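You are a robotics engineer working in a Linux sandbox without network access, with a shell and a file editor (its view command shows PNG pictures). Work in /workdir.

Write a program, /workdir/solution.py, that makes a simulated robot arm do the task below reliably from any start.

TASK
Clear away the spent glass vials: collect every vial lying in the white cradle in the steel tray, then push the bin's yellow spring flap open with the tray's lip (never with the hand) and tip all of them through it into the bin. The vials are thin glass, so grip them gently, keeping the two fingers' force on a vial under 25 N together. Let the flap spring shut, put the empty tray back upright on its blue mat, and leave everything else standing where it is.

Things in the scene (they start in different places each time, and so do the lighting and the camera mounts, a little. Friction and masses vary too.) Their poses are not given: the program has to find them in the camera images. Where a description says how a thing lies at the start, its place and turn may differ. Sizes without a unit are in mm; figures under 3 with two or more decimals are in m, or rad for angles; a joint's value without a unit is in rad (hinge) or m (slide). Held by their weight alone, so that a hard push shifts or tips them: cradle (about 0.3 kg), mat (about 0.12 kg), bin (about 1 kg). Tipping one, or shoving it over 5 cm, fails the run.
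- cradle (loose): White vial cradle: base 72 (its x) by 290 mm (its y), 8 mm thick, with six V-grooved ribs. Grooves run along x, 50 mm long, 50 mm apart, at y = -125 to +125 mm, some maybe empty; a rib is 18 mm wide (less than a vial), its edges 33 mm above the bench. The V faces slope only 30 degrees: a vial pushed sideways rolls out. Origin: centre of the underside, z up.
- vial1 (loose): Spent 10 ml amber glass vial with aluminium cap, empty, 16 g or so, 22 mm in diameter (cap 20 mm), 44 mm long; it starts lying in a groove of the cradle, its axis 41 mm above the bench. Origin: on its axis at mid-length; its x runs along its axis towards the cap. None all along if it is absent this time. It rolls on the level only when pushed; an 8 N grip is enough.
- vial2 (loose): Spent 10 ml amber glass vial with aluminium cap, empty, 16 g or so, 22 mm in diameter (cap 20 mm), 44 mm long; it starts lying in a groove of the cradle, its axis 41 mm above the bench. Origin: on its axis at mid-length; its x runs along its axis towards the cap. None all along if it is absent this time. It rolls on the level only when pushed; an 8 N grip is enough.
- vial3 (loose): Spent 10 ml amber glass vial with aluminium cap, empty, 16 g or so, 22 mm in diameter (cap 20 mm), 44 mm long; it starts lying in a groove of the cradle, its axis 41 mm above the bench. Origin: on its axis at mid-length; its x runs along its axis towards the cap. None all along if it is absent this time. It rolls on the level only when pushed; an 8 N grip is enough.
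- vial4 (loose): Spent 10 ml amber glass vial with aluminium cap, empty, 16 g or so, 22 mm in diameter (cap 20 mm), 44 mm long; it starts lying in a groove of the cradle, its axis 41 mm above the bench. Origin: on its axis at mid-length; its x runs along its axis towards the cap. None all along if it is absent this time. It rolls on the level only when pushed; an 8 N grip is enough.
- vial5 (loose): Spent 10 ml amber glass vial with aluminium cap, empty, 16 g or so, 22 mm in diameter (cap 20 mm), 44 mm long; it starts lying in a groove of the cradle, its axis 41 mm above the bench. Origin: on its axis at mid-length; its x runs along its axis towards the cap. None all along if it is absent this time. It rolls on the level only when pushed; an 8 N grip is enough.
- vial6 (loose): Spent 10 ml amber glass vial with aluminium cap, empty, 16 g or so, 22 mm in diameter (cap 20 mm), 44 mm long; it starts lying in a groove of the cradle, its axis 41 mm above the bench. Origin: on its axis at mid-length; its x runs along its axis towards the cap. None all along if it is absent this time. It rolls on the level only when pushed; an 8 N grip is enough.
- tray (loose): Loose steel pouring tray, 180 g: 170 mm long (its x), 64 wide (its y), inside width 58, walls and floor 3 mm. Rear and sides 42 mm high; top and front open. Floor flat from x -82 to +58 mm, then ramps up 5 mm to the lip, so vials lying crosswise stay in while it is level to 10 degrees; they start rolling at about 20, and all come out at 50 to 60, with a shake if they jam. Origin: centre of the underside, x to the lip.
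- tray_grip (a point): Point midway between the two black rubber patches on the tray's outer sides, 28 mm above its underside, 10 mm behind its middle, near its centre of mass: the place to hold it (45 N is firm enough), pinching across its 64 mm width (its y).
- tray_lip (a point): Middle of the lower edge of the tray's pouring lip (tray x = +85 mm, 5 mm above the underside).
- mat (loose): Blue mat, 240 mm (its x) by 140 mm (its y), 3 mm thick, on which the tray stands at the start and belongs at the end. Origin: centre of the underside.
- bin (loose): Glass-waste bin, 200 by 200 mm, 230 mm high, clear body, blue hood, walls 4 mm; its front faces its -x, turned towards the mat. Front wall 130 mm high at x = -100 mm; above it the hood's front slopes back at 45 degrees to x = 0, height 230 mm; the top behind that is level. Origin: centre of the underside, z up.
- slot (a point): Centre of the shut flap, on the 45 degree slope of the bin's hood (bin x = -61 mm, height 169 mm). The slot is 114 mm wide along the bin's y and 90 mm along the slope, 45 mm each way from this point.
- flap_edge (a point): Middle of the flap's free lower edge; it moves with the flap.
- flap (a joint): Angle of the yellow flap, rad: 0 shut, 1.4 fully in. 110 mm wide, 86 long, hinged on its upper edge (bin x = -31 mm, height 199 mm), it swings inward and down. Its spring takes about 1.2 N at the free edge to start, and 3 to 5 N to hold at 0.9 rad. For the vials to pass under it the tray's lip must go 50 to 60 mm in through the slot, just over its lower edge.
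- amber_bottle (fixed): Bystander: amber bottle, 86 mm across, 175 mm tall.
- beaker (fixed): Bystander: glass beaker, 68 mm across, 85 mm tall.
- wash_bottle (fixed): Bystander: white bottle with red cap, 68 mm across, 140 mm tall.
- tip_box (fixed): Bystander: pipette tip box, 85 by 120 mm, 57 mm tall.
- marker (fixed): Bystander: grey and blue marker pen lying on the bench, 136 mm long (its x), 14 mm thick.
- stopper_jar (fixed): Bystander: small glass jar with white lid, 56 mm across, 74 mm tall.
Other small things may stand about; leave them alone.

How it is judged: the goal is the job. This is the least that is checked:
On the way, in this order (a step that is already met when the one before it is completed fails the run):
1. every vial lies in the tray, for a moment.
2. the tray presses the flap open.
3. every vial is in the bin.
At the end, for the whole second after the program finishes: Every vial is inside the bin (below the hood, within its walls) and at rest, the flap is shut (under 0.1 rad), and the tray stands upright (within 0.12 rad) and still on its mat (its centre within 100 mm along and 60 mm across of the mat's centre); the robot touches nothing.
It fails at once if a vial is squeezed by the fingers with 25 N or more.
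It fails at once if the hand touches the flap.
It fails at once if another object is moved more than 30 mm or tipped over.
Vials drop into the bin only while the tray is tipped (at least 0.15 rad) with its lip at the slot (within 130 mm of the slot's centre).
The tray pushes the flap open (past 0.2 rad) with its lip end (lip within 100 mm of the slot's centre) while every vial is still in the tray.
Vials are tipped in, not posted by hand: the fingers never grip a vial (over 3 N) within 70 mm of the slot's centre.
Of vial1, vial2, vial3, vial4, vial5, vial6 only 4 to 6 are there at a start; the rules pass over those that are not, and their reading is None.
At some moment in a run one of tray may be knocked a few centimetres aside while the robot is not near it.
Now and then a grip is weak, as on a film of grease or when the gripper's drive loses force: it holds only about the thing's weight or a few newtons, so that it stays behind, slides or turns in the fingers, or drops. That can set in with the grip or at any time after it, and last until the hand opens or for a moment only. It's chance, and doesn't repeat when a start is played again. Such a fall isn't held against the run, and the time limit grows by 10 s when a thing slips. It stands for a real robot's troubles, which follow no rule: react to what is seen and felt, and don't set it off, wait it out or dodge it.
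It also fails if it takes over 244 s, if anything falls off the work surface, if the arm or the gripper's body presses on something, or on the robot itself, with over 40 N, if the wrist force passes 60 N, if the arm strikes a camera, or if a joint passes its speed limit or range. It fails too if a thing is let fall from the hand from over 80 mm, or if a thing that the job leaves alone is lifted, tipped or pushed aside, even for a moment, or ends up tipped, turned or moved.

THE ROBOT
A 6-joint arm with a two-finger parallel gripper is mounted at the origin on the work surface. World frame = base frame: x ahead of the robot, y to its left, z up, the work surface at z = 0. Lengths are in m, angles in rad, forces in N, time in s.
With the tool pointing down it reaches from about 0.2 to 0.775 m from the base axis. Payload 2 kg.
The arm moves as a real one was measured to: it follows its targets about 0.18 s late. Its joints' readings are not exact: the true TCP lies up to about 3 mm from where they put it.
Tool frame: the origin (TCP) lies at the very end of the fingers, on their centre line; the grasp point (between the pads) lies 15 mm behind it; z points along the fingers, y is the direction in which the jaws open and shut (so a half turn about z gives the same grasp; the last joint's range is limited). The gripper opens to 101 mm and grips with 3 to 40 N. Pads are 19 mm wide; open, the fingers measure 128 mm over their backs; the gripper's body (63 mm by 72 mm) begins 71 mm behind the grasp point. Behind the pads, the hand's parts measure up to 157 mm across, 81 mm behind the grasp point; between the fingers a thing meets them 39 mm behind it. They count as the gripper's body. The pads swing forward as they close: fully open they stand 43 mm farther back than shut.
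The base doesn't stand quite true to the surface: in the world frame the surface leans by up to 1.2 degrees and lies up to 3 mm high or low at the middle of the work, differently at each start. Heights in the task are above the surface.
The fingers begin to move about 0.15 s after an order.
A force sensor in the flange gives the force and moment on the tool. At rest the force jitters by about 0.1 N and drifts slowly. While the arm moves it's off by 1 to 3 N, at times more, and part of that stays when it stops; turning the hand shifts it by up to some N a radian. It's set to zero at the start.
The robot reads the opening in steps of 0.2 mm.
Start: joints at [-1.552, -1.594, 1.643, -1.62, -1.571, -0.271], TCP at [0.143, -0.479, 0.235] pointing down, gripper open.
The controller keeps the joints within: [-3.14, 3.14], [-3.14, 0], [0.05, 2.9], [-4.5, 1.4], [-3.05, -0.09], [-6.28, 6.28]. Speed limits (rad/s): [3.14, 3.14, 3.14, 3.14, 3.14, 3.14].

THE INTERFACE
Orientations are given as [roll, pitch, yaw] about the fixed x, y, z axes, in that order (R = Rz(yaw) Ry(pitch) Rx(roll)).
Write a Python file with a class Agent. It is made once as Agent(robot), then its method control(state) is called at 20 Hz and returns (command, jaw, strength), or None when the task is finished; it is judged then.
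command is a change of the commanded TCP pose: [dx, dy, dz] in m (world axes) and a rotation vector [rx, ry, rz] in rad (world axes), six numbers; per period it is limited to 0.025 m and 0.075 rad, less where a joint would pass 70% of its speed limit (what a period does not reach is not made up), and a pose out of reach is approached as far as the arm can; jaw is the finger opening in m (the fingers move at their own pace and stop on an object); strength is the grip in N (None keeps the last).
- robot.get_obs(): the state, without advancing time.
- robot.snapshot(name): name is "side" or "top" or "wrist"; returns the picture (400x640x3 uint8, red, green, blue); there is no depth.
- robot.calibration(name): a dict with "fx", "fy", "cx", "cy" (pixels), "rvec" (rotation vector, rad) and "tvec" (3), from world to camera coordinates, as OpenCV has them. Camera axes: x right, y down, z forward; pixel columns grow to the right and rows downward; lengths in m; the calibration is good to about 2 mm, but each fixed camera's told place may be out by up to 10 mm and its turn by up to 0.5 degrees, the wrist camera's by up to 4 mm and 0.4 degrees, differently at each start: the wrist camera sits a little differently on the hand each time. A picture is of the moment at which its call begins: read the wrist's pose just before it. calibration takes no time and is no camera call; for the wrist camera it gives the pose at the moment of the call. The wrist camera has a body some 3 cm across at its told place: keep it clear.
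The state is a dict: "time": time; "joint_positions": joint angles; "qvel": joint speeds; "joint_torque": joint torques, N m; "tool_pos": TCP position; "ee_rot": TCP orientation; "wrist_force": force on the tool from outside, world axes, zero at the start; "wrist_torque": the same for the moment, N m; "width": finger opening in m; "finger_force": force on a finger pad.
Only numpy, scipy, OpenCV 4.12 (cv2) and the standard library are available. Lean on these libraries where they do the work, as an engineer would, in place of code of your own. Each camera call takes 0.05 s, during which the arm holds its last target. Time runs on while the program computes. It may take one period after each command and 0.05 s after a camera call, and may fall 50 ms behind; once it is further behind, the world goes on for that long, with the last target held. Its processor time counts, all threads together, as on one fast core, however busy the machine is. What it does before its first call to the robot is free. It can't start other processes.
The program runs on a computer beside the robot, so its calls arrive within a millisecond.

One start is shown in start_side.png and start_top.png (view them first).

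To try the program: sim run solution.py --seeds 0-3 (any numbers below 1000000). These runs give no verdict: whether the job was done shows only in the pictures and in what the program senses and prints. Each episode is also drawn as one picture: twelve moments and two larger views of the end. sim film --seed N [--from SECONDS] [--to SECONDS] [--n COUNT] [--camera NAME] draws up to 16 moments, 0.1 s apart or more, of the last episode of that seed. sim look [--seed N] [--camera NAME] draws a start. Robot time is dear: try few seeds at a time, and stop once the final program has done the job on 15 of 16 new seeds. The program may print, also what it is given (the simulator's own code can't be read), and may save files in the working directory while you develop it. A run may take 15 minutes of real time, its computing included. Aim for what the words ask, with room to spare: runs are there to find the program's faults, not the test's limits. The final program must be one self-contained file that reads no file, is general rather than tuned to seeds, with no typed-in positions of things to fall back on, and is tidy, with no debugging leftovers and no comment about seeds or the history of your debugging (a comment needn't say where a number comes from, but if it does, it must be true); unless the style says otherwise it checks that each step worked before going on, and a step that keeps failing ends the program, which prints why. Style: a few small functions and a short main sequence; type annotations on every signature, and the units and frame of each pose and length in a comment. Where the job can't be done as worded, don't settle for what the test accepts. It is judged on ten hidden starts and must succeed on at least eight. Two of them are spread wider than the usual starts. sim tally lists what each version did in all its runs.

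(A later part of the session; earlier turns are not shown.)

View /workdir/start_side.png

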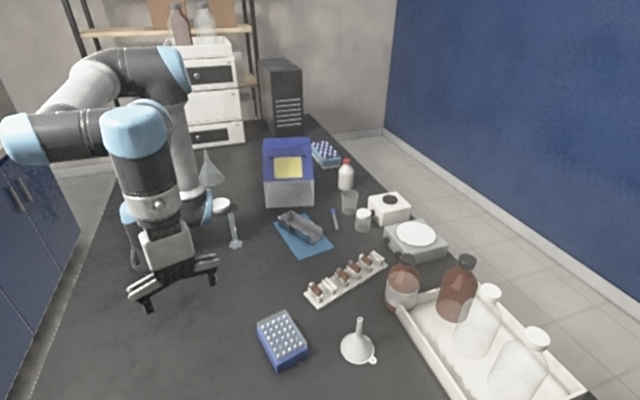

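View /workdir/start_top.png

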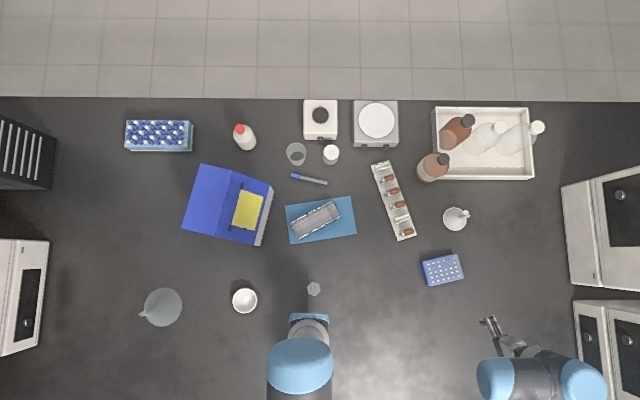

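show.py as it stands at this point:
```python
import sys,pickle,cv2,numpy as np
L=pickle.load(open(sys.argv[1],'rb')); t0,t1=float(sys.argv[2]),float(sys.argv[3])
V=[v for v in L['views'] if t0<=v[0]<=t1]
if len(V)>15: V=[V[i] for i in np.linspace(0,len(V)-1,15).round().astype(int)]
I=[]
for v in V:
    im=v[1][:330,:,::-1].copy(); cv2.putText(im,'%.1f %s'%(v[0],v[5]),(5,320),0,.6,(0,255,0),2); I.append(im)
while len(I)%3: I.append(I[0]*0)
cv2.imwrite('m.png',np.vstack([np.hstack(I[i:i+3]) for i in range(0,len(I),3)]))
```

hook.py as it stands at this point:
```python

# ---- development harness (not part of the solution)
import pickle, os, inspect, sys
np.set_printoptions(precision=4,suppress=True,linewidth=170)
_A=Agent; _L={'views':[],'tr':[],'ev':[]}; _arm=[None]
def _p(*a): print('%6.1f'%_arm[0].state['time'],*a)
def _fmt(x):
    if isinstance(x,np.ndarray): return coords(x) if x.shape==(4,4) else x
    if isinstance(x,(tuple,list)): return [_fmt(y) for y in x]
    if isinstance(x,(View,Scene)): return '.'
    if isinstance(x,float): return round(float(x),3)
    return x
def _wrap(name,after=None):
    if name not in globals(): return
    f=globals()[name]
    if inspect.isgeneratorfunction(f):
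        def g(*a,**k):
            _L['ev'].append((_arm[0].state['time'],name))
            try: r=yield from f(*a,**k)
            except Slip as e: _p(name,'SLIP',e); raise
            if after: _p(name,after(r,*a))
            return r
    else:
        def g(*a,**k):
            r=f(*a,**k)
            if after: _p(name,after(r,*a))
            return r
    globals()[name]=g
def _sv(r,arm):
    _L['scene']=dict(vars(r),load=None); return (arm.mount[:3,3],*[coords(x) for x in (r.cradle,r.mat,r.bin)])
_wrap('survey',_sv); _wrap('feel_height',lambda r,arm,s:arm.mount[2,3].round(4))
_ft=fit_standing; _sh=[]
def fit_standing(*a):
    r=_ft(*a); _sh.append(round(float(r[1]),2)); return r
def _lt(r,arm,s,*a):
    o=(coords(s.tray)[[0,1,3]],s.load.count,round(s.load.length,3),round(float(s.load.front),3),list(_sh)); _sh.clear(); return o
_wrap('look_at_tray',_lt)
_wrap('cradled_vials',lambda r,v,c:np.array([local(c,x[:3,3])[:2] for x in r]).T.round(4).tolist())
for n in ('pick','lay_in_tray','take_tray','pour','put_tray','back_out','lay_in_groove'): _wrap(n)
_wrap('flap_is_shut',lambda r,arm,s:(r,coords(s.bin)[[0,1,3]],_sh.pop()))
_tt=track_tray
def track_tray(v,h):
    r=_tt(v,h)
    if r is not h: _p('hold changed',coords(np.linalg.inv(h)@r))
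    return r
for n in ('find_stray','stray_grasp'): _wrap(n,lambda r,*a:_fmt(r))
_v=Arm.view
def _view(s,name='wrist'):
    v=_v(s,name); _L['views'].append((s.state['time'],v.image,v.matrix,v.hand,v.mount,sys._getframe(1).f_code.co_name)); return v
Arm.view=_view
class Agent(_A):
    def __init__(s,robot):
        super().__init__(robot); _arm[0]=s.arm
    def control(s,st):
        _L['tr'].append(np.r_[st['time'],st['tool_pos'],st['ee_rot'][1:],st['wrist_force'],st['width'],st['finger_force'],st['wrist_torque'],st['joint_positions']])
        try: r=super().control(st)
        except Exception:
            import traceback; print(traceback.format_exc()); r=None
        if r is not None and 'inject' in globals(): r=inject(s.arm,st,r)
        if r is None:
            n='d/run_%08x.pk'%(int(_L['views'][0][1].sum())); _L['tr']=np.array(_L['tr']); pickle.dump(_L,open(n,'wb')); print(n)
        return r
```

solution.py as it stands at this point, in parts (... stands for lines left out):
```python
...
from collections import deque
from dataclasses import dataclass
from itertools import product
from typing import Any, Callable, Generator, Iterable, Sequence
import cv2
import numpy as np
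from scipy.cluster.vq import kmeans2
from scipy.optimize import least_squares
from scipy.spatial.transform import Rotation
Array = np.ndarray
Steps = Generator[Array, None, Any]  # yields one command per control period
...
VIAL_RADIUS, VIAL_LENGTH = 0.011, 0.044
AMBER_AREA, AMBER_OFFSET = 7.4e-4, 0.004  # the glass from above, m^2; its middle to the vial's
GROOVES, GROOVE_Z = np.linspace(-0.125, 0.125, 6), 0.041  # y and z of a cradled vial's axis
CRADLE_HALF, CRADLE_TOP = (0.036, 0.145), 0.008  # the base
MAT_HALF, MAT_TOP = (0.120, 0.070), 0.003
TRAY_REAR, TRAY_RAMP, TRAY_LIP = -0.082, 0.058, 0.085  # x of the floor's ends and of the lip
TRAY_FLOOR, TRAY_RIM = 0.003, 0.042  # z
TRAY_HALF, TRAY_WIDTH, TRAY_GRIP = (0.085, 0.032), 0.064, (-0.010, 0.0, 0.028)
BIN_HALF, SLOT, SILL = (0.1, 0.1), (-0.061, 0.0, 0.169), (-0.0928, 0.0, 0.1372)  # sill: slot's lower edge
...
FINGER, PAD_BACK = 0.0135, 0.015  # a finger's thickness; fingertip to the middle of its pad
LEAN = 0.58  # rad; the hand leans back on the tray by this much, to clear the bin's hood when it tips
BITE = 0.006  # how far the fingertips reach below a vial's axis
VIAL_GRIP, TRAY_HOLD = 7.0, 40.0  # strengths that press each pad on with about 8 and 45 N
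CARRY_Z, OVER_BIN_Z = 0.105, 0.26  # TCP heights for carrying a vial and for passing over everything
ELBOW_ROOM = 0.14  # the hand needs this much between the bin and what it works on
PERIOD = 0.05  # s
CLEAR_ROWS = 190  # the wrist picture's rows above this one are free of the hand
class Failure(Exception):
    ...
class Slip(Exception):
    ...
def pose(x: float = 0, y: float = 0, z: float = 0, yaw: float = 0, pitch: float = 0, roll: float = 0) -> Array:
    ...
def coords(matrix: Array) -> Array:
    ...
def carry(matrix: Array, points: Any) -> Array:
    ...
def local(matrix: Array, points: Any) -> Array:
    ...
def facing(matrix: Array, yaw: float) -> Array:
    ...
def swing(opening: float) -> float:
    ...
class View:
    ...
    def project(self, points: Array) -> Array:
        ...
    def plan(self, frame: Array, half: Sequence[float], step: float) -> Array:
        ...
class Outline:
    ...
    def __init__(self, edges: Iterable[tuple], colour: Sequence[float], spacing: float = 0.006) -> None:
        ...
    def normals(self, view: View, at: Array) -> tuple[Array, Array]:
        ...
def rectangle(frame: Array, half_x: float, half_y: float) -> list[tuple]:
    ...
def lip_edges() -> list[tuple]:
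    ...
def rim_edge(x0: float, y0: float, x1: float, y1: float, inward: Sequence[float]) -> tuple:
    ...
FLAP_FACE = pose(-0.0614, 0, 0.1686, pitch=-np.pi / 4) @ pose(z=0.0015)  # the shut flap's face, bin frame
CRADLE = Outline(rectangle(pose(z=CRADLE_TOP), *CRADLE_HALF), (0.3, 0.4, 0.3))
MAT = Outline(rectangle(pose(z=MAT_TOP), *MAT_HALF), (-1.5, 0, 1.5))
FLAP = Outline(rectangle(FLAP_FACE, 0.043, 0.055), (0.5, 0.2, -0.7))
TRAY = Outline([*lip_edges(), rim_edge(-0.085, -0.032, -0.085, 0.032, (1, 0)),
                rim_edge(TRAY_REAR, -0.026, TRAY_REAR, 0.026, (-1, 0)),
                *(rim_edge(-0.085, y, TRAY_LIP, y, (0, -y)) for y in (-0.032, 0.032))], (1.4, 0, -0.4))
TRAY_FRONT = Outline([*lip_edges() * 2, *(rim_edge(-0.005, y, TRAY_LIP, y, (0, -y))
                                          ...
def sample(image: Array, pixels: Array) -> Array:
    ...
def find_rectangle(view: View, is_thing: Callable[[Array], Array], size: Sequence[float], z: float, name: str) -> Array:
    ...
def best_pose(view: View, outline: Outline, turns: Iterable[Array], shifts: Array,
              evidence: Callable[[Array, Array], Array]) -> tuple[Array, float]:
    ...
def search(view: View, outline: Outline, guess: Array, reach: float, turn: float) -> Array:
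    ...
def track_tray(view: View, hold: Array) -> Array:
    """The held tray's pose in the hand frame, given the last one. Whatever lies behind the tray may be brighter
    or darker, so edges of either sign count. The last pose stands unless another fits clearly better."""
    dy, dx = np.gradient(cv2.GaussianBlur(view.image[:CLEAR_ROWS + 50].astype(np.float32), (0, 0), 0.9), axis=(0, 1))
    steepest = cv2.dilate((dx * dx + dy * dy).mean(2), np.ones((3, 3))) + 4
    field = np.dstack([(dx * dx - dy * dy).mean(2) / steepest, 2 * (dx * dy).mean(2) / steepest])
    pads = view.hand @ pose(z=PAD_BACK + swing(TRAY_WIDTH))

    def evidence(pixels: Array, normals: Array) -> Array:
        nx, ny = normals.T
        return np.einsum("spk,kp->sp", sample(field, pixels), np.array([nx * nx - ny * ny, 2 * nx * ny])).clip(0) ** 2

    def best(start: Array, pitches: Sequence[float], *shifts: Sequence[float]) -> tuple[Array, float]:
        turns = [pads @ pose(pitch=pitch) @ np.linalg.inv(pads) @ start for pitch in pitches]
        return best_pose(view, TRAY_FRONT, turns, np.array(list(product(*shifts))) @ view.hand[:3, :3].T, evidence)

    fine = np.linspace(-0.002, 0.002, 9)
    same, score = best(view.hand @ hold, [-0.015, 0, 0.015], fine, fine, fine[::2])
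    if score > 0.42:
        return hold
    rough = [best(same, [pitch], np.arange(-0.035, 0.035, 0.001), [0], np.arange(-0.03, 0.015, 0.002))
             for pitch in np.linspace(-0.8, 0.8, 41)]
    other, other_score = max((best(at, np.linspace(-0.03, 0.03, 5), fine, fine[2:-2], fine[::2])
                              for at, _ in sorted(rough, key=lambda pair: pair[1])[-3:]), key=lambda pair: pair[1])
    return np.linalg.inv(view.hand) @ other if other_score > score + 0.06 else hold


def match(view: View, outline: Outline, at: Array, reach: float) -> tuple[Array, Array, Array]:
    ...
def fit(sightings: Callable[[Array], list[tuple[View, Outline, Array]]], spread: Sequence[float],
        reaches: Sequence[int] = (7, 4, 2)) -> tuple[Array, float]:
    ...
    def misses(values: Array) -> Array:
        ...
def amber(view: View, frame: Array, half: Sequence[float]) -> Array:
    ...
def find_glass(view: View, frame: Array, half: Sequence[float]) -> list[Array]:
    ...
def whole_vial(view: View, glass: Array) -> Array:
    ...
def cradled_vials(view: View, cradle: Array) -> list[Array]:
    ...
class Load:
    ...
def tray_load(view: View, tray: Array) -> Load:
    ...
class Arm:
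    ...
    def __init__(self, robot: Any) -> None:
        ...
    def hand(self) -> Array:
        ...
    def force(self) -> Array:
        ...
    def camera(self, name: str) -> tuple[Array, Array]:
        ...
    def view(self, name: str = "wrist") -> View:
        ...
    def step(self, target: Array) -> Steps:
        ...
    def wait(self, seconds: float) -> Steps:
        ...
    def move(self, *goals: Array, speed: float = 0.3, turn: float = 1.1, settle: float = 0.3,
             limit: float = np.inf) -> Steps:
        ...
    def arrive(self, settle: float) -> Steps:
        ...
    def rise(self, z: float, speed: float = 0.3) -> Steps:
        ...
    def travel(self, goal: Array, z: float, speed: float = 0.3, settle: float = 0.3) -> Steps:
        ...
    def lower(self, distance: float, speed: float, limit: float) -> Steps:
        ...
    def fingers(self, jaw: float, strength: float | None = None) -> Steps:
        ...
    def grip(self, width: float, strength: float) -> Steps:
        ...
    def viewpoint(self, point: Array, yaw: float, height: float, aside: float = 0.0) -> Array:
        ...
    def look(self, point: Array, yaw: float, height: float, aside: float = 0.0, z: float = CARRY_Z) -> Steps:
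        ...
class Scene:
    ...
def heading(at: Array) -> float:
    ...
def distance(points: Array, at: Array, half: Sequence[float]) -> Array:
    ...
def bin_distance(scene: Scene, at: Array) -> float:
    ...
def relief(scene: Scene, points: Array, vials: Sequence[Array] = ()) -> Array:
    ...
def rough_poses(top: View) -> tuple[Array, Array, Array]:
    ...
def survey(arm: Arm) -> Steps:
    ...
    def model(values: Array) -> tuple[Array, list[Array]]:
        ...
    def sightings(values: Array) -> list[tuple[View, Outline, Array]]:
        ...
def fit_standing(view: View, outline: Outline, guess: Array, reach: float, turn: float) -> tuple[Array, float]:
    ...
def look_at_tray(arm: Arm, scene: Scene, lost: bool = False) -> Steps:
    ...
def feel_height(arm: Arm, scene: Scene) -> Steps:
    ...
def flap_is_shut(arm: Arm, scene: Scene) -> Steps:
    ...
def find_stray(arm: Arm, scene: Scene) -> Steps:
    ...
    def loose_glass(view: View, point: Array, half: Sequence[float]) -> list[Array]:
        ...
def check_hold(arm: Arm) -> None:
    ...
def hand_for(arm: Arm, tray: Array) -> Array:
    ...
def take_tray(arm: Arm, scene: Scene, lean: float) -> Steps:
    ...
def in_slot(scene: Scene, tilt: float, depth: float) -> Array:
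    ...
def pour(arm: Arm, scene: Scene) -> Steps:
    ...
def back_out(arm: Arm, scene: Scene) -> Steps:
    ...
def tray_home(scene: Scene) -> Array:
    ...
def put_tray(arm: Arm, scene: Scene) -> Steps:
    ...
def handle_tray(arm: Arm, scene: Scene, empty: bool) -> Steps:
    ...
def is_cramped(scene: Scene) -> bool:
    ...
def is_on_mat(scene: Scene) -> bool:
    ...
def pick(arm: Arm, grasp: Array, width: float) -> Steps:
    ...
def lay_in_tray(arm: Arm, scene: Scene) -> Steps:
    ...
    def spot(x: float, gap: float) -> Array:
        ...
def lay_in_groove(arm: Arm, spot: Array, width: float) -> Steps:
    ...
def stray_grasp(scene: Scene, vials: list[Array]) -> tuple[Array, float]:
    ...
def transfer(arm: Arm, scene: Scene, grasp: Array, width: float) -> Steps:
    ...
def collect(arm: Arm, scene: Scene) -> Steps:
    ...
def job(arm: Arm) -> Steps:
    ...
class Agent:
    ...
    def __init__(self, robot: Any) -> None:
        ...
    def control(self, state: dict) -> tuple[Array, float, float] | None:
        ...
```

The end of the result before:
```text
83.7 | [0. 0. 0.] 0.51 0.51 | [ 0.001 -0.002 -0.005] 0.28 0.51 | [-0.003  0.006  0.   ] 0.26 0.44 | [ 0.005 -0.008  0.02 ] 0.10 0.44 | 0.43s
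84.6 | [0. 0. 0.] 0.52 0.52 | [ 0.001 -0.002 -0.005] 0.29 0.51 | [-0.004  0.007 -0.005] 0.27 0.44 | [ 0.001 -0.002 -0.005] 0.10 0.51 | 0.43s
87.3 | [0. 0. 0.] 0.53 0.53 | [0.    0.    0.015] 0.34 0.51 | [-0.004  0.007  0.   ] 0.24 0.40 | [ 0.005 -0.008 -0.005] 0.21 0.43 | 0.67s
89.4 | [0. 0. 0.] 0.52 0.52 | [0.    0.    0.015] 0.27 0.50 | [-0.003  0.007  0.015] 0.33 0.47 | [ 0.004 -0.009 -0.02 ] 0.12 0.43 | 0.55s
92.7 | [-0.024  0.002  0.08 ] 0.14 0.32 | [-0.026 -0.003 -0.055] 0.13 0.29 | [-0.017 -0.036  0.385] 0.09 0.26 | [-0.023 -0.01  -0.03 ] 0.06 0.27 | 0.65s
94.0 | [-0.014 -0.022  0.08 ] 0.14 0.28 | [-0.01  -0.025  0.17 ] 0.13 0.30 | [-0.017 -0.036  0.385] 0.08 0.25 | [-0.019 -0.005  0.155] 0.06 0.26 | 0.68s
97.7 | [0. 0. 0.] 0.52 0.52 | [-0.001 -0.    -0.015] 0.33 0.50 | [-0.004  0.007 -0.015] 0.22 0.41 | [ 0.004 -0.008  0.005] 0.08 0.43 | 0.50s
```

```bash
cd /workdir; python3 - <<'E'
s=open('solution.py').read()
s=s.replace('''    if score > 0.42:
        return hold
    rough = [best(same, [pitch]''','''    if score > 0.42:
        return pose(y=local(view.hand, same[:3, 3])[1] - hold[1, 3]) @ hold
    rough = [best(view.hand @ hold, [pitch]''')
open('solution.py','w').write(s)
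h=open('hook.py').read()
h=h.replace("if r is not h:","if abs(r-h).max()>.003:")
open('hook.py','w').write(h)
E
cat solution.py hook.py > dev.py; sim run dev.py --seeds 5; sim run dev.py --seeds 16-18
```

```text
seed 5: ran (204.0 s, 5.5 s of it while the program computed)
  peaks (forces smoothed over 0.04 s; joint_speed as a share of its limit): {'wrist_N': 21.66, 'joint_speed': 0.52}
  printed:
      14.1 survey (array([ 0.0809, -0.0091,  0.1726]), array([ 0.5771, -0.1366, -0.0037,  1.5409, -0.0254, -0.0144]), array([ 0.4737,  0.121 ,  0.0012,  1.3953, -0.0273, -0.0105]), array([ 0.5869,  0.3654,  0.009 ,  1.207 , -0.0288, -0.0053]))
      16.3 look_at_tray (array([ 0.4684,  0.1123, -1.8073]), 0, 0.0, -0.082, [0.75, 0.98, 0.91, 0.67])
      19.1 feel_height 0.1739
      21.6 cradled_vials [[-0.0035, -0.004, -0.0015, -0.0015, -0.0005, 0.0], [-0.125, -0.075, -0.025, 0.025, 0.075, 0.125]]
      29.8 look_at_tray (array([ 0.5328,  0.0964, -1.775 ]), 0, 0.0, -0.082, [0.3, 0.29, 0.54, 0.44, 0.94, 0.64])
      39.5 look_at_tray (array([ 0.5328,  0.0964, -1.7751]), 1, 0.022, -0.015, [0.93, 0.62])
      50.6 look_at_tray (array([ 0.5328,  0.0963, -1.7755]), 2, 0.044, -0.015, [0.92, 0.72])
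      61.4 look_at_tray (array([ 0.5328,  0.0964, -1.7749]), 3, 0.066, 0.002, [0.94, 0.69])
      72.0 look_at_tray (array([ 0.5328,  0.0964, -1.7745]), 4, 0.088, 0.024, [0.94, 0.73])
      82.9 look_at_tray (array([ 0.5327,  0.0964, -1.7742]), 5, 0.11, 0.046, [0.94, 0.69])
      87.9 look_at_tray (array([ 0.5327,  0.0964, -1.7751]), 6, 0.133, 0.066, [0.94, 0.73])
      90.1 cradled_vials []
      92.3 look_at_tray (array([ 0.5328,  0.0964, -1.7752]), 6, 0.133, 0.066, [0.93, 0.7])
     122.4 look_at_tray (array([0.4733, 0.1226, 1.4011]), 6, 0.132, 0.049, [0.92, 0.67])
     124.7 cradled_vials []
     126.9 look_at_tray (array([0.4734, 0.1226, 1.3997]), 6, 0.132, 0.049, [0.93, 0.67])
     139.0 hold changed [-0.0055  0.      0.0016 -0.      0.03    0.    ]
     147.2 hold changed [ 0.0058  0.     -0.0012 -0.     -0.025   0.    ]
     154.4 look_at_tray (array([0.4729, 0.1211, 1.3971]), 4, 0.088, 0.005, [0.93, 0.71])
     156.6 cradled_vials []
     162.6 find_stray []
     164.8 look_at_tray (array([0.473 , 0.121 , 1.3965]), 4, 0.089, 0.006, [0.92, 0.7])
     191.2 look_at_tray (array([0.4736, 0.1216, 1.3955]), 0, 0.0, -0.082, [0.93, 0.66])
     193.4 cradled_vials []
     199.4 find_stray []
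     200.5 flap_is_shut (np.True_, array([0.5916, 0.3774, 1.1895]), 1.0)
     202.4 look_at_tray (array([0.4737, 0.1215, 1.3955]), 0, 0.0, -0.082, [0.93, 0.67])
    The tray is empty on its mat, the flap is shut and no vial is left in sight.
    d/run_052f3357.pk
seed 5 drawn, picture: /workdir/pics/film_4_5.png
1 run
seed 16: ran (151.67 s, 3.23 s of it while the program computed)
  peaks (forces smoothed over 0.04 s; joint_speed as a share of its limit): {'wrist_N': 29.67, 'joint_speed': 0.53}
  printed:
      13.9 survey (array([ 0.0856, -0.0112,  0.1693]), array([ 0.5262, -0.1507,  0.0033,  1.7705,  0.0009, -0.0022]), array([ 0.468 ,  0.1074,  0.0031,  1.7831,  0.0009, -0.0022]), array([ 0.511 ,  0.3864,  0.003 ,  1.409 ,  0.0001, -0.0024]))
      16.3 look_at_tray (array([ 0.4848,  0.0965, -1.3045]), 0, 0.0, -0.082, [0.7, 1.0, 0.95, 0.59])
      19.3 feel_height 0.1692
      21.6 cradled_vials [[0.0, -0.003, -0.0, 0.0], [-0.125, -0.025, 0.025, 0.075]]
      27.0 look_at_tray (array([ 0.4853,  0.0965, -1.304 ]), 0, 0.0, -0.082, [0.95, 0.59])
      36.5 look_at_tray (array([ 0.4852,  0.0965, -1.3039]), 1, 0.021, -0.016, [0.95, 0.6])
      47.1 look_at_tray (array([ 0.4853,  0.0965, -1.3039]), 2, 0.044, -0.016, [0.95, 0.77])
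      57.4 look_at_tray (array([ 0.4852,  0.0965, -1.3035]), 3, 0.065, 0.001, [0.95, 0.77])
      62.3 look_at_tray (array([ 0.4852,  0.0965, -1.3041]), 4, 0.087, 0.022, [0.94, 0.75])
      64.3 cradled_vials []
      66.3 look_at_tray (array([ 0.4853,  0.0965, -1.3042]), 4, 0.087, 0.022, [0.94, 0.76])
      72.9 hold changed [ 0.0022 -0.0005 -0.0044  0.      0.015  -0.    ]
      72.9 pour SLIP the tray moved in the fingers
    Putting the tray down: the tray moved in the fingers.
      80.2 look_at_tray (array([ 0.4689,  0.1103, -1.358 ]), 4, 0.087, 0.004, [0.93, 0.7])
      82.3 cradled_vials []
      84.3 look_at_tray (array([ 0.469 ,  0.1104, -1.3589]), 4, 0.088, 0.005, [0.95, 0.7])
      98.3 hold changed [ 0.0116  0.0005 -0.0031  0.      0.     -0.    ]
      98.3 pour SLIP the tray moved in the fingers
    Putting the tray down: the tray moved in the fingers.
      99.9 hold changed [-0.009  -0.      0.0001  0.      0.     -0.    ]
     108.5 look_at_tray (array([0.4683, 0.1073, 1.7888]), 4, 0.088, 0.005, [0.94, 0.66])
     110.6 cradled_vials []
     112.7 look_at_tray (array([0.4684, 0.1073, 1.7886]), 4, 0.088, 0.005, [0.95, 0.69])
     139.5 look_at_tray (array([0.4679, 0.1075, 1.7834]), 0, 0.0, -0.082, [0.94, 0.69])
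     141.6 cradled_vials []
     147.5 find_stray []
     148.5 flap_is_shut (np.True_, array([0.5136, 0.3985, 1.3977]), 1.0)
     150.3 look_at_tray (array([0.468 , 0.1074, 1.7831]), 0, 0.0, -0.082, [0.94, 0.69])
    The tray is empty on its mat, the flap is shut and no vial is left in sight.
    d/run_0586cb7a.pk
seed 17: ran (119.18 s, 2.18 s of it while the program computed)
  peaks (forces smoothed over 0.04 s; joint_speed as a share of its limit): {'wrist_N': 11.7, 'joint_speed': 0.52}
  printed:
      14.6 survey (array([ 0.0804, -0.01  ,  0.1696]), array([ 0.4803, -0.2802, -0.0037,  1.0126, -0.0215,  0.0055]), array([ 0.4746,  0.035 ,  0.0029,  1.6245, -0.0208, -0.0078]), array([ 0.5081,  0.4717,  0.0124,  1.5477, -0.0213, -0.0062]))
      17.0 look_at_tray (array([ 0.4622,  0.0267, -1.5317]), 0, 0.0, -0.082, [0.76, 0.94, 0.9, 0.8])
      20.0 feel_height 0.169
      22.1 cradled_vials [[-0.002, 0.0, -0.003, -0.0, -0.0025, -0.0], [-0.125, -0.075, -0.025, 0.025, 0.075, 0.125]]
      28.4 look_at_tray (array([ 0.4326, -0.0129, -1.5286]), 0, 0.0, -0.082, [0.89, 0.66, 0.91, 0.71])
      37.5 look_at_tray (array([ 0.4326, -0.013 , -1.5295]), 1, 0.022, -0.015, [0.91, 0.72])
      47.5 look_at_tray (array([ 0.4326, -0.013 , -1.5305]), 2, 0.045, -0.015, [0.94, 0.67])
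      56.9 look_at_tray (array([ 0.4326, -0.0131, -1.5307]), 3, 0.067, 0.003, [0.92, 0.69])
      66.2 look_at_tray (array([ 0.4326, -0.0131, -1.5296]), 4, 0.088, 0.024, [0.9, 0.69])
      75.7 look_at_tray (array([ 0.4326, -0.0131, -1.5294]), 5, 0.111, 0.045, [0.91, 0.64])
      80.6 look_at_tray (array([ 0.4326, -0.013 , -1.5307]), 6, 0.132, 0.066, [0.91, 0.66])
      82.4 cradled_vials []
      84.1 look_at_tray (array([ 0.4326, -0.013 , -1.5297]), 6, 0.132, 0.066, [0.91, 0.65])
      95.2 hold changed [ 0.0287 -0.0005 -0.0137  0.     -0.65   -0.    ]
      95.2 pour SLIP the tray moved in the fingers
    Putting the tray down: the tray moved in the fingers.
      97.6 hold changed [-0.0181 -0.      0.0127 -0.      0.64   -0.    ]
     104.6 look_at_tray (array([0.4735, 0.0313, 1.6207]), 0, 0.0, -0.082, [0.93, 0.67])
     106.6 cradled_vials []
    Stopped: the arm cannot reach [ 0.633 -0.517  0.25 ]
    d/run_05813174.pk
seed 18: ran (127.21 s, 3.46 s of it while the program computed)
  peaks (forces smoothed over 0.04 s; joint_speed as a share of its limit): {'wrist_N': 11.66, 'joint_speed': 0.66}
  printed:
      14.3 survey (array([ 0.0853, -0.009 ,  0.1687]), array([ 0.5142, -0.2646,  0.0012,  0.9086, -0.0042,  0.0064]), array([ 0.5675,  0.0708,  0.0035,  1.6069, -0.0073,  0.0022]), array([ 0.4898,  0.4602,  0.0065,  1.2974, -0.0063,  0.0043]))
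      16.7 look_at_tray (array([0.5654, 0.0886, 1.8579]), 0, 0.0, -0.082, [0.99, 0.77, 0.95, 0.6])
      19.6 feel_height 0.1693
      21.9 cradled_vials [[-0.0, -0.001, 0.0, 0.0, -0.0035, 0.0], [-0.125, -0.075, -0.025, 0.025, 0.075, 0.125]]
      30.0 look_at_tray (array([0.6245, 0.0918, 1.813 ]), 0, 0.0, -0.082, [0.31, 0.3, 0.56, 0.36, 0.96, 0.6])
      39.4 look_at_tray (array([0.6246, 0.0918, 1.8132]), 1, 0.022, -0.013, [0.94, 0.54])
      49.7 look_at_tray (array([0.6246, 0.0919, 1.8131]), 2, 0.044, -0.013, [0.95, 0.66])
      59.6 look_at_tray (array([0.6245, 0.0918, 1.8139]), 3, 0.067, 0.004, [0.96, 0.72])
      69.4 look_at_tray (array([0.6245, 0.0919, 1.8126]), 4, 0.089, 0.027, [0.95, 0.71])
      79.2 look_at_tray (array([0.6246, 0.0919, 1.8131]), 5, 0.111, 0.049, [0.95, 0.74])
      84.2 look_at_tray (array([0.6244, 0.0917, 1.8132]), 6, 0.134, 0.065, [0.95, 0.73])
      86.2 cradled_vials []
      88.2 look_at_tray (array([0.6244, 0.0918, 1.8139]), 6, 0.133, 0.065, [0.95, 0.74])
     117.6 look_at_tray (array([0.5677, 0.071 , 1.6065]), 3, 0.068, 0.048, [0.97, 0.69])
     119.6 cradled_vials []
    Stopped: the arm cannot reach [ 0.661 -0.432  0.269]
    d/run_053a88f7.pk
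seed 16 drawn, picture: /workdir/pics/film_7_16.png
seed 17 drawn, picture: /workdir/pics/film_7_17.png
seed 18 drawn, picture: /workdir/pics/film_7_18.png
3 run
```

```bash
cd /workdir; python3 show.py d/run_052f3357.pk 96 149; cat > tr.py <<'E'
import pickle,numpy as np,sys
np.set_printoptions(precision=3,suppress=True,linewidth=170)
L=pickle.load(open(sys.argv[1],'rb'));T=L['tr'];a,b=float(sys.argv[2]),float(sys.argv[3]);print([(round(t,1),n) for t,n in L['ev'] if a-10<t<b])
B=np.linalg.inv(L['scene']['bin']); T=T[(T[:,0]>a)&(T[:,0]<b)][::int(sys.argv[4])]
print('t binx biny z tilt | fx fy fz(bin) | w ff | torque')
print(np.c_[T[:,0],T[:,1:4]@B[:3,:3].T+B[:3,3],np.degrees(T[:,4]+.58).round(),(T[:,6:9]@B[:3,:3].T).round(1),T[:,9]*1e3,T[:,10].round(1),(T[:,11:14]@B[:3,:3].T).round(2)])
E
python3 tr.py d/run_052f3357.pk 102 116 4;  python3 tr.py d/run_052f3357.pk 136 148 4
```

View /workdir/m.png

```text
[(92.3, 'take_tray'), (97.4, 'pour'), (111.9, 'back_out'), (115.7, 'put_tray')]
t binx biny z tilt | fx fy fz(bin) | w ff | torque
[[102.025  -0.236  -0.012   0.151  -3.     -9.2     3.1    -6.1    63.46   44.8     1.27    1.75    0.2  ]
 [102.225  -0.233  -0.01    0.151  -3.    -10.3     1.5    -6.1    63.46   44.8     0.96    1.99    0.2  ]
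 [102.425  -0.231  -0.008   0.151  -3.    -10.2     0.7    -5.7    63.46   44.8     0.69    2.14    0.25 ]
 [102.625  -0.228  -0.005   0.151  -4.    -10.3    -0.4    -6.1    63.46   44.8     0.4     2.25    0.28 ]
 [102.825  -0.225  -0.003   0.151  -4.    -11.3    -2.1    -6.2    63.46   44.8     0.03    2.34    0.3  ]
 [103.025  -0.224  -0.001   0.151  -4.    -10.7    -3.2    -6.5    63.46   44.8    -0.26    2.34    0.31 ]
 [103.225  -0.223  -0.001   0.151  -5.    -11.2    -2.5    -5.7    63.46   44.8    -0.23    2.34    0.34 ]
 [103.475  -0.222  -0.      0.151  -5.    -11.1    -2.7    -6.4    63.46   44.8    -0.27    2.38    0.34 ]
 [103.675  -0.218  -0.      0.151  -4.    -11.2    -2.3    -6.6    63.46   44.8    -0.27    2.39    0.35 ]
 [103.875  -0.208  -0.      0.149  -4.    -10.6    -2.6    -6.9    63.46   44.8    -0.29    2.34    0.34 ]
 [104.075  -0.197  -0.      0.147  -4.    -11.4    -2.5    -6.3    63.46   44.8    -0.25    2.34    0.36 ]
 [104.275  -0.185  -0.      0.146  -4.    -11.4    -2.7    -7.1    63.46   44.8    -0.28    2.34    0.34 ]
 [104.475  -0.174  -0.      0.146  -3.    -11.1    -2.9    -6.6    63.46   44.8    -0.28    2.25    0.35 ]
 [104.725  -0.168  -0.      0.147  -3.    -12.2    -3.3    -5.8    63.46   44.9    -0.29    2.43    0.37 ]
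 [104.925  -0.163  -0.      0.147  -2.    -12.5    -3.2    -5.1    63.46   44.9    -0.27    2.48    0.37 ]
 [105.125  -0.154  -0.      0.147  -2.    -12.1    -2.3    -6.4    63.46   44.9    -0.26    2.54    0.38 ]
 [105.325  -0.144  -0.      0.148  -2.    -13.5    -2.     -5.1    63.46   44.9    -0.24    2.69    0.41 ]
 [105.575  -0.139   0.      0.148  -1.    -13.5    -2.5    -5.4    63.46   44.9    -0.23    2.82    0.44 ]
 [105.775  -0.138   0.      0.15    1.    -13.3    -2.6    -4.1    63.46   45.     -0.18    2.39    0.41 ]
 [105.975  -0.138   0.      0.153   5.    -11.9    -2.7    -4.2    63.46   45.     -0.23    2.2     0.38 ]
 [106.175  -0.138   0.      0.157  10.    -11.5    -2.5    -3.1    63.46   44.9    -0.19    2.01    0.37 ]
 [106.375  -0.138   0.      0.161  15.    -10.4    -3.6    -2.6    63.46   45.1    -0.18    1.81    0.37 ]
 [106.892  -0.137   0.      0.165  18.    -10.8    -2.8    -3.2    63.46   45.1    -0.17    1.7     0.37 ]
 [107.092  -0.137   0.      0.166  20.    -11.4    -2.7    -2.9    63.46   45.1    -0.14    1.7     0.37 ]
 [107.292  -0.136   0.      0.17   24.    -10.1    -2.9    -1.9    63.46   45.1    -0.1     1.57    0.37 ]
 [107.492  -0.134   0.      0.174  29.    -10.7    -2.8    -0.9    63.46   45.2    -0.07    1.56    0.4  ]
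 [107.692  -0.131   0.      0.177  34.     -9.     -2.8    -0.8    63.46   45.1    -0.1     1.23    0.31 ]
 [108.158  -0.129   0.      0.179  37.     -9.5    -2.3    -1.7    63.46   45.     -0.11    1.21    0.3  ]
 [108.358  -0.128  -0.      0.18   38.     -9.3    -2.8    -0.6    63.46   45.     -0.12    1.2     0.27 ]
 [108.558  -0.123  -0.      0.181  43.     -9.3    -2.3    -0.4    63.46   44.9    -0.11    1.04    0.26 ]
 [108.758  -0.118  -0.      0.182  47.     -7.8    -3.4    -1.     63.46   45.     -0.15    0.73    0.26 ]
 [108.958  -0.111  -0.      0.176  51.     -6.2    -2.2     0.7    63.46   45.1    -0.04    0.27    0.16 ]
 [109.158  -0.103  -0.      0.169  53.     -6.5    -3.8    -0.2    63.46   45.1    -0.12    0.1     0.22 ]
 [109.358  -0.098   0.      0.163  53.     -5.     -2.7     0.3    63.46   45.1    -0.07   -0.      0.18 ]
 [109.558  -0.098   0.      0.162  53.     -5.9    -2.8     0.1    63.46   45.     -0.04    0.07    0.18 ]
 [109.758  -0.097   0.      0.162  53.     -6.2    -2.8     0.2    63.46   45.     -0.04    0.09    0.19 ]
 [109.958  -0.098   0.      0.163  53.     -5.1    -3.1    -1.5    63.46   45.     -0.08   -0.29    0.18 ]
 [110.158  -0.1     0.      0.166  53.     -5.8    -2.7    -0.5    63.27   45.      0.05    0.12    0.15 ]
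 [110.358  -0.1     0.      0.165  53.     -5.1    -2.8    -1.7    63.27   45.1    -0.08   -0.27    0.17 ]
 [110.558  -0.099   0.      0.165  53.     -5.8    -1.9    -0.3    63.27   45.      0.02    0.09    0.13 ]
 [110.758  -0.098   0.      0.162  53.     -5.5    -2.4     0.     63.27   45.1    -0.02    0.01    0.14 ]
 [110.958  -0.098   0.      0.162  53.     -5.3    -2.7    -0.7    63.27   45.2    -0.12   -0.11    0.17 ]
 [111.158  -0.1     0.      0.165  53.     -5.2    -2.5    -2.3    63.27   45.1    -0.06   -0.41    0.16 ]
 [111.358  -0.108   0.      0.174  51.     -4.     -3.5    -1.8    63.27   45.1    -0.03   -0.35    0.15 ]
 [111.558  -0.117  -0.      0.181  47.     -6.9    -3.     -0.9    63.27   45.1    -0.09    0.58    0.23 ]
 [111.758  -0.125   0.      0.18   41.     -8.2    -2.8    -0.9    63.27   45.1    -0.1     1.      0.26 ]
 [112.208  -0.129   0.      0.179  36.    -10.1    -2.9    -1.5    63.27   45.1    -0.19    1.22    0.36 ]
 [112.408  -0.13    0.      0.178  35.     -8.4    -2.7    -1.6    63.27   45.1    -0.13    1.16    0.33 ]
 [112.608  -0.133   0.      0.174  29.     -8.7    -2.3    -1.2    63.27   45.1    -0.1     1.18    0.33 ]
 [112.808  -0.137   0.      0.17   23.    -10.1    -2.3    -2.3    63.27   45.2    -0.14    1.5     0.33 ]
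 [113.008  -0.14    0.      0.167  18.    -10.4    -2.1    -2.6    63.27   45.2    -0.11    1.77    0.36 ]
 [113.258  -0.141   0.      0.166  16.    -10.     -2.3    -3.5    63.27   45.2    -0.14    1.74    0.36 ]
 [113.458  -0.142   0.      0.164  14.    -10.1    -3.2    -3.2    63.27   45.2    -0.2     1.81    0.35 ]
 [113.658  -0.144  -0.      0.158   8.    -11.6    -3.     -4.     63.27   45.2    -0.24    2.13    0.37 ]
 [113.858  -0.146  -0.      0.153   2.    -11.9    -3.6    -3.7    63.27   45.2    -0.21    2.4     0.37 ]
 [114.358  -0.147  -0.      0.15   -2.    -12.2    -2.8    -5.3    63.27   45.2    -0.25    2.5     0.37 ]
 [114.558  -0.149  -0.      0.15   -2.    -11.7    -2.3    -4.6    63.27   45.2    -0.19    2.13    0.38 ]
 [114.758  -0.159  -0.      0.149  -2.    -11.     -2.2    -4.7    63.27   45.3    -0.18    2.11    0.36 ]
 [114.958  -0.174  -0.      0.149  -2.    -10.1    -2.9    -6.9    63.27   45.1    -0.31    2.2     0.3  ]
 [115.158  -0.189  -0.      0.148  -3.    -11.5    -2.7    -5.4    63.27   45.1    -0.26    2.28    0.35 ]
 [115.358  -0.204  -0.      0.147  -3.    -11.3    -2.3    -6.9    63.27   45.1    -0.28    2.31    0.35 ]
 [115.558  -0.217  -0.      0.146  -3.    -11.1    -3.2    -6.8    63.27   45.1    -0.32    2.34    0.32 ]
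 [115.808  -0.223  -0.      0.146  -4.    -10.6    -3.2    -6.4    63.27   45.1    -0.3     2.24    0.31 ]]
[(126.9, 'take_tray'), (132.0, 'pour'), (143.1, 'back_out'), (147.2, 'put_tray')]
t binx biny z tilt | fx fy fz(bin) | w ff | torque
[[136.042  -0.165  -0.      0.147  -3.    -10.9    -2.3    -6.1    63.46   44.7    -0.26    2.29    0.34 ]
 [136.242  -0.157  -0.      0.147  -2.    -12.1    -3.5    -5.3    63.46   44.8    -0.29    2.41    0.34 ]
 [136.442  -0.146  -0.      0.148  -2.    -11.8    -3.3    -4.8    63.46   44.7    -0.26    2.44    0.35 ]
 [136.692  -0.139  -0.      0.148  -2.    -12.8    -3.1    -5.1    63.46   44.8    -0.27    2.56    0.35 ]
 [136.892  -0.138  -0.      0.149  -0.    -11.6    -1.2    -3.9    63.46   44.8    -0.15    2.16    0.36 ]
 [137.092  -0.138  -0.      0.152   4.    -11.6    -2.7    -4.3    63.46   44.8    -0.26    2.08    0.34 ]
 [137.292  -0.138  -0.      0.156   8.    -11.3    -3.1    -3.5    63.46   44.9    -0.22    1.9     0.34 ]
 [137.492  -0.138  -0.      0.16   13.    -10.2    -2.8    -2.6    63.46   44.9    -0.18    1.69    0.35 ]
 [138.083  -0.137  -0.      0.165  18.    -10.2    -3.2    -3.3    63.46   44.9    -0.22    1.49    0.35 ]
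 [138.283  -0.137  -0.      0.166  19.     -9.2    -2.9    -2.7    63.46   44.9    -0.16    1.45    0.32 ]
 [138.483  -0.136  -0.      0.169  23.     -8.9    -3.     -3.     63.46   44.9    -0.18    1.3     0.32 ]
 [138.683  -0.135  -0.      0.173  28.     -9.     -2.9    -1.6    63.46   44.9    -0.15    1.13    0.34 ]
 [138.883  -0.132  -0.      0.176  32.     -8.3    -2.4    -0.9    63.46   44.9    -0.03    1.01    0.35 ]
 [139.417  -0.129  -0.      0.179  36.     -8.9    -2.9    -0.8    63.46   45.1    -0.04    0.93    0.36 ]
 [139.617  -0.128  -0.      0.179  38.     -9.8    -2.3    -0.1    63.46   45.1    -0.02    1.03    0.36 ]
 [139.817  -0.122  -0.001   0.179  42.     -9.     -2.8    -1.1    63.46   45.1    -0.09    0.91    0.36 ]
 [140.017  -0.115  -0.001   0.177  46.     -8.2    -3.     -0.3    63.46   44.9    -0.06    0.75    0.34 ]
 [140.217  -0.107  -0.001   0.17   49.     -5.7    -2.5     2.     63.46   45.1    -0.07    0.23    0.35 ]
 [140.417  -0.099  -0.001   0.162  51.     -4.6    -3.      2.7    63.46   45.2    -0.03   -0.08    0.28 ]
 [140.617  -0.096  -0.      0.158  52.     -4.3    -2.8     2.1    63.46   45.3    -0.03   -0.26    0.25 ]
 [140.817  -0.095  -0.      0.157  52.     -3.9    -2.8     2.2    63.46   45.3     0.01   -0.23    0.24 ]
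 [141.017  -0.095  -0.001   0.157  52.     -3.7    -2.5     2.4    63.46   45.3     0.02   -0.21    0.22 ]
 [141.217  -0.096  -0.      0.158  52.     -2.8    -3.     -0.3    63.46   45.1    -0.11   -0.84    0.26 ]
 [141.417  -0.097  -0.      0.16   52.     -4.8    -2.1     1.9    63.46   45.1     0.05    0.03    0.22 ]
 [141.617  -0.098  -0.      0.161  52.     -4.8    -2.4    -0.1    63.46   45.2    -0.01   -0.4     0.24 ]
 [141.817  -0.096  -0.001   0.159  52.     -3.7    -2.5     1.4    63.46   45.1    -0.04   -0.26    0.23 ]
 [142.017  -0.095  -0.001   0.157  52.     -3.6    -3.1     1.9    63.46   45.1    -0.05   -0.29    0.25 ]
 [142.217  -0.095  -0.001   0.157  52.     -2.5    -3.8    -0.7    63.46   45.2    -0.27   -0.89    0.28 ]
 [142.417  -0.099  -0.      0.162  51.     -2.6    -2.7    -0.7    63.46   45.2    -0.1    -0.82    0.26 ]
 [142.617  -0.108  -0.      0.171  49.     -4.9    -3.     -1.1    63.46   45.2    -0.14   -0.03    0.3  ]
 [142.817  -0.117  -0.001   0.176  44.     -7.5    -3.1    -0.9    63.46   45.1    -0.14    0.8     0.31 ]
 [143.017  -0.123  -0.      0.176  38.     -8.2    -3.9    -1.8    63.46   45.1    -0.15    1.12    0.32 ]
 [143.533  -0.126  -0.      0.175  35.     -9.4    -2.5    -1.5    63.46   45.     -0.14    1.24    0.31 ]
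 [143.733  -0.127  -0.      0.173  32.     -9.     -3.4    -1.8    63.46   45.1    -0.16    1.32    0.34 ]
 [143.933  -0.13   -0.      0.17   26.     -8.8    -2.2    -1.9    63.46   45.2    -0.14    1.3     0.31 ]
 [144.133  -0.134  -0.      0.166  20.    -10.4    -3.     -1.7    63.46   45.1    -0.15    1.65    0.34 ]
 [144.333  -0.136  -0.      0.164  16.    -10.6    -2.9    -2.5    63.46   45.1    -0.17    1.81    0.33 ]
 [144.858  -0.136  -0.      0.163  14.     -9.9    -3.1    -2.9    63.46   45.1    -0.2     1.79    0.33 ]
 [145.058  -0.137  -0.      0.16   11.     -9.7    -3.9    -3.2    63.46   45.1    -0.28    1.9     0.28 ]
 [145.258  -0.139  -0.      0.155   5.    -12.2    -2.7    -3.7    63.46   45.1    -0.26    2.27    0.34 ]
 [145.458  -0.141  -0.      0.15   -1.    -11.9    -3.1    -5.     63.46   45.2    -0.26    2.43    0.31 ]
 [145.967  -0.141  -0.      0.149  -3.    -12.1    -2.8    -4.4    63.46   45.2    -0.27    2.37    0.31 ]
 [146.167  -0.145  -0.      0.149  -3.    -10.9    -2.3    -4.4    63.46   45.4    -0.25    1.97    0.31 ]
 [146.367  -0.157  -0.      0.148  -4.    -10.1    -3.5    -6.     63.46   45.2    -0.29    2.15    0.29 ]
 [146.567  -0.172  -0.      0.147  -4.    -11.1    -3.3    -5.7    63.46   45.2    -0.29    2.23    0.33 ]
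 [146.767  -0.187  -0.      0.146  -5.    -10.3    -3.1    -6.6    63.46   45.2    -0.3     2.25    0.32 ]
 [146.967  -0.202  -0.      0.145  -5.    -11.1    -3.3    -6.3    63.46   45.2    -0.32    2.28    0.32 ]
 [147.167  -0.214  -0.      0.145  -5.    -10.9    -3.1    -6.4    63.46   45.2    -0.29    2.33    0.33 ]
 [147.708  -0.218   0.      0.145  -5.    -10.6    -3.6    -6.8    63.46   45.2    -0.35    2.22    0.31 ]
 [147.908  -0.231   0.006   0.145  -4.     -9.8    -3.1    -6.     63.46   45.1    -0.45    2.12    0.3  ]]
```

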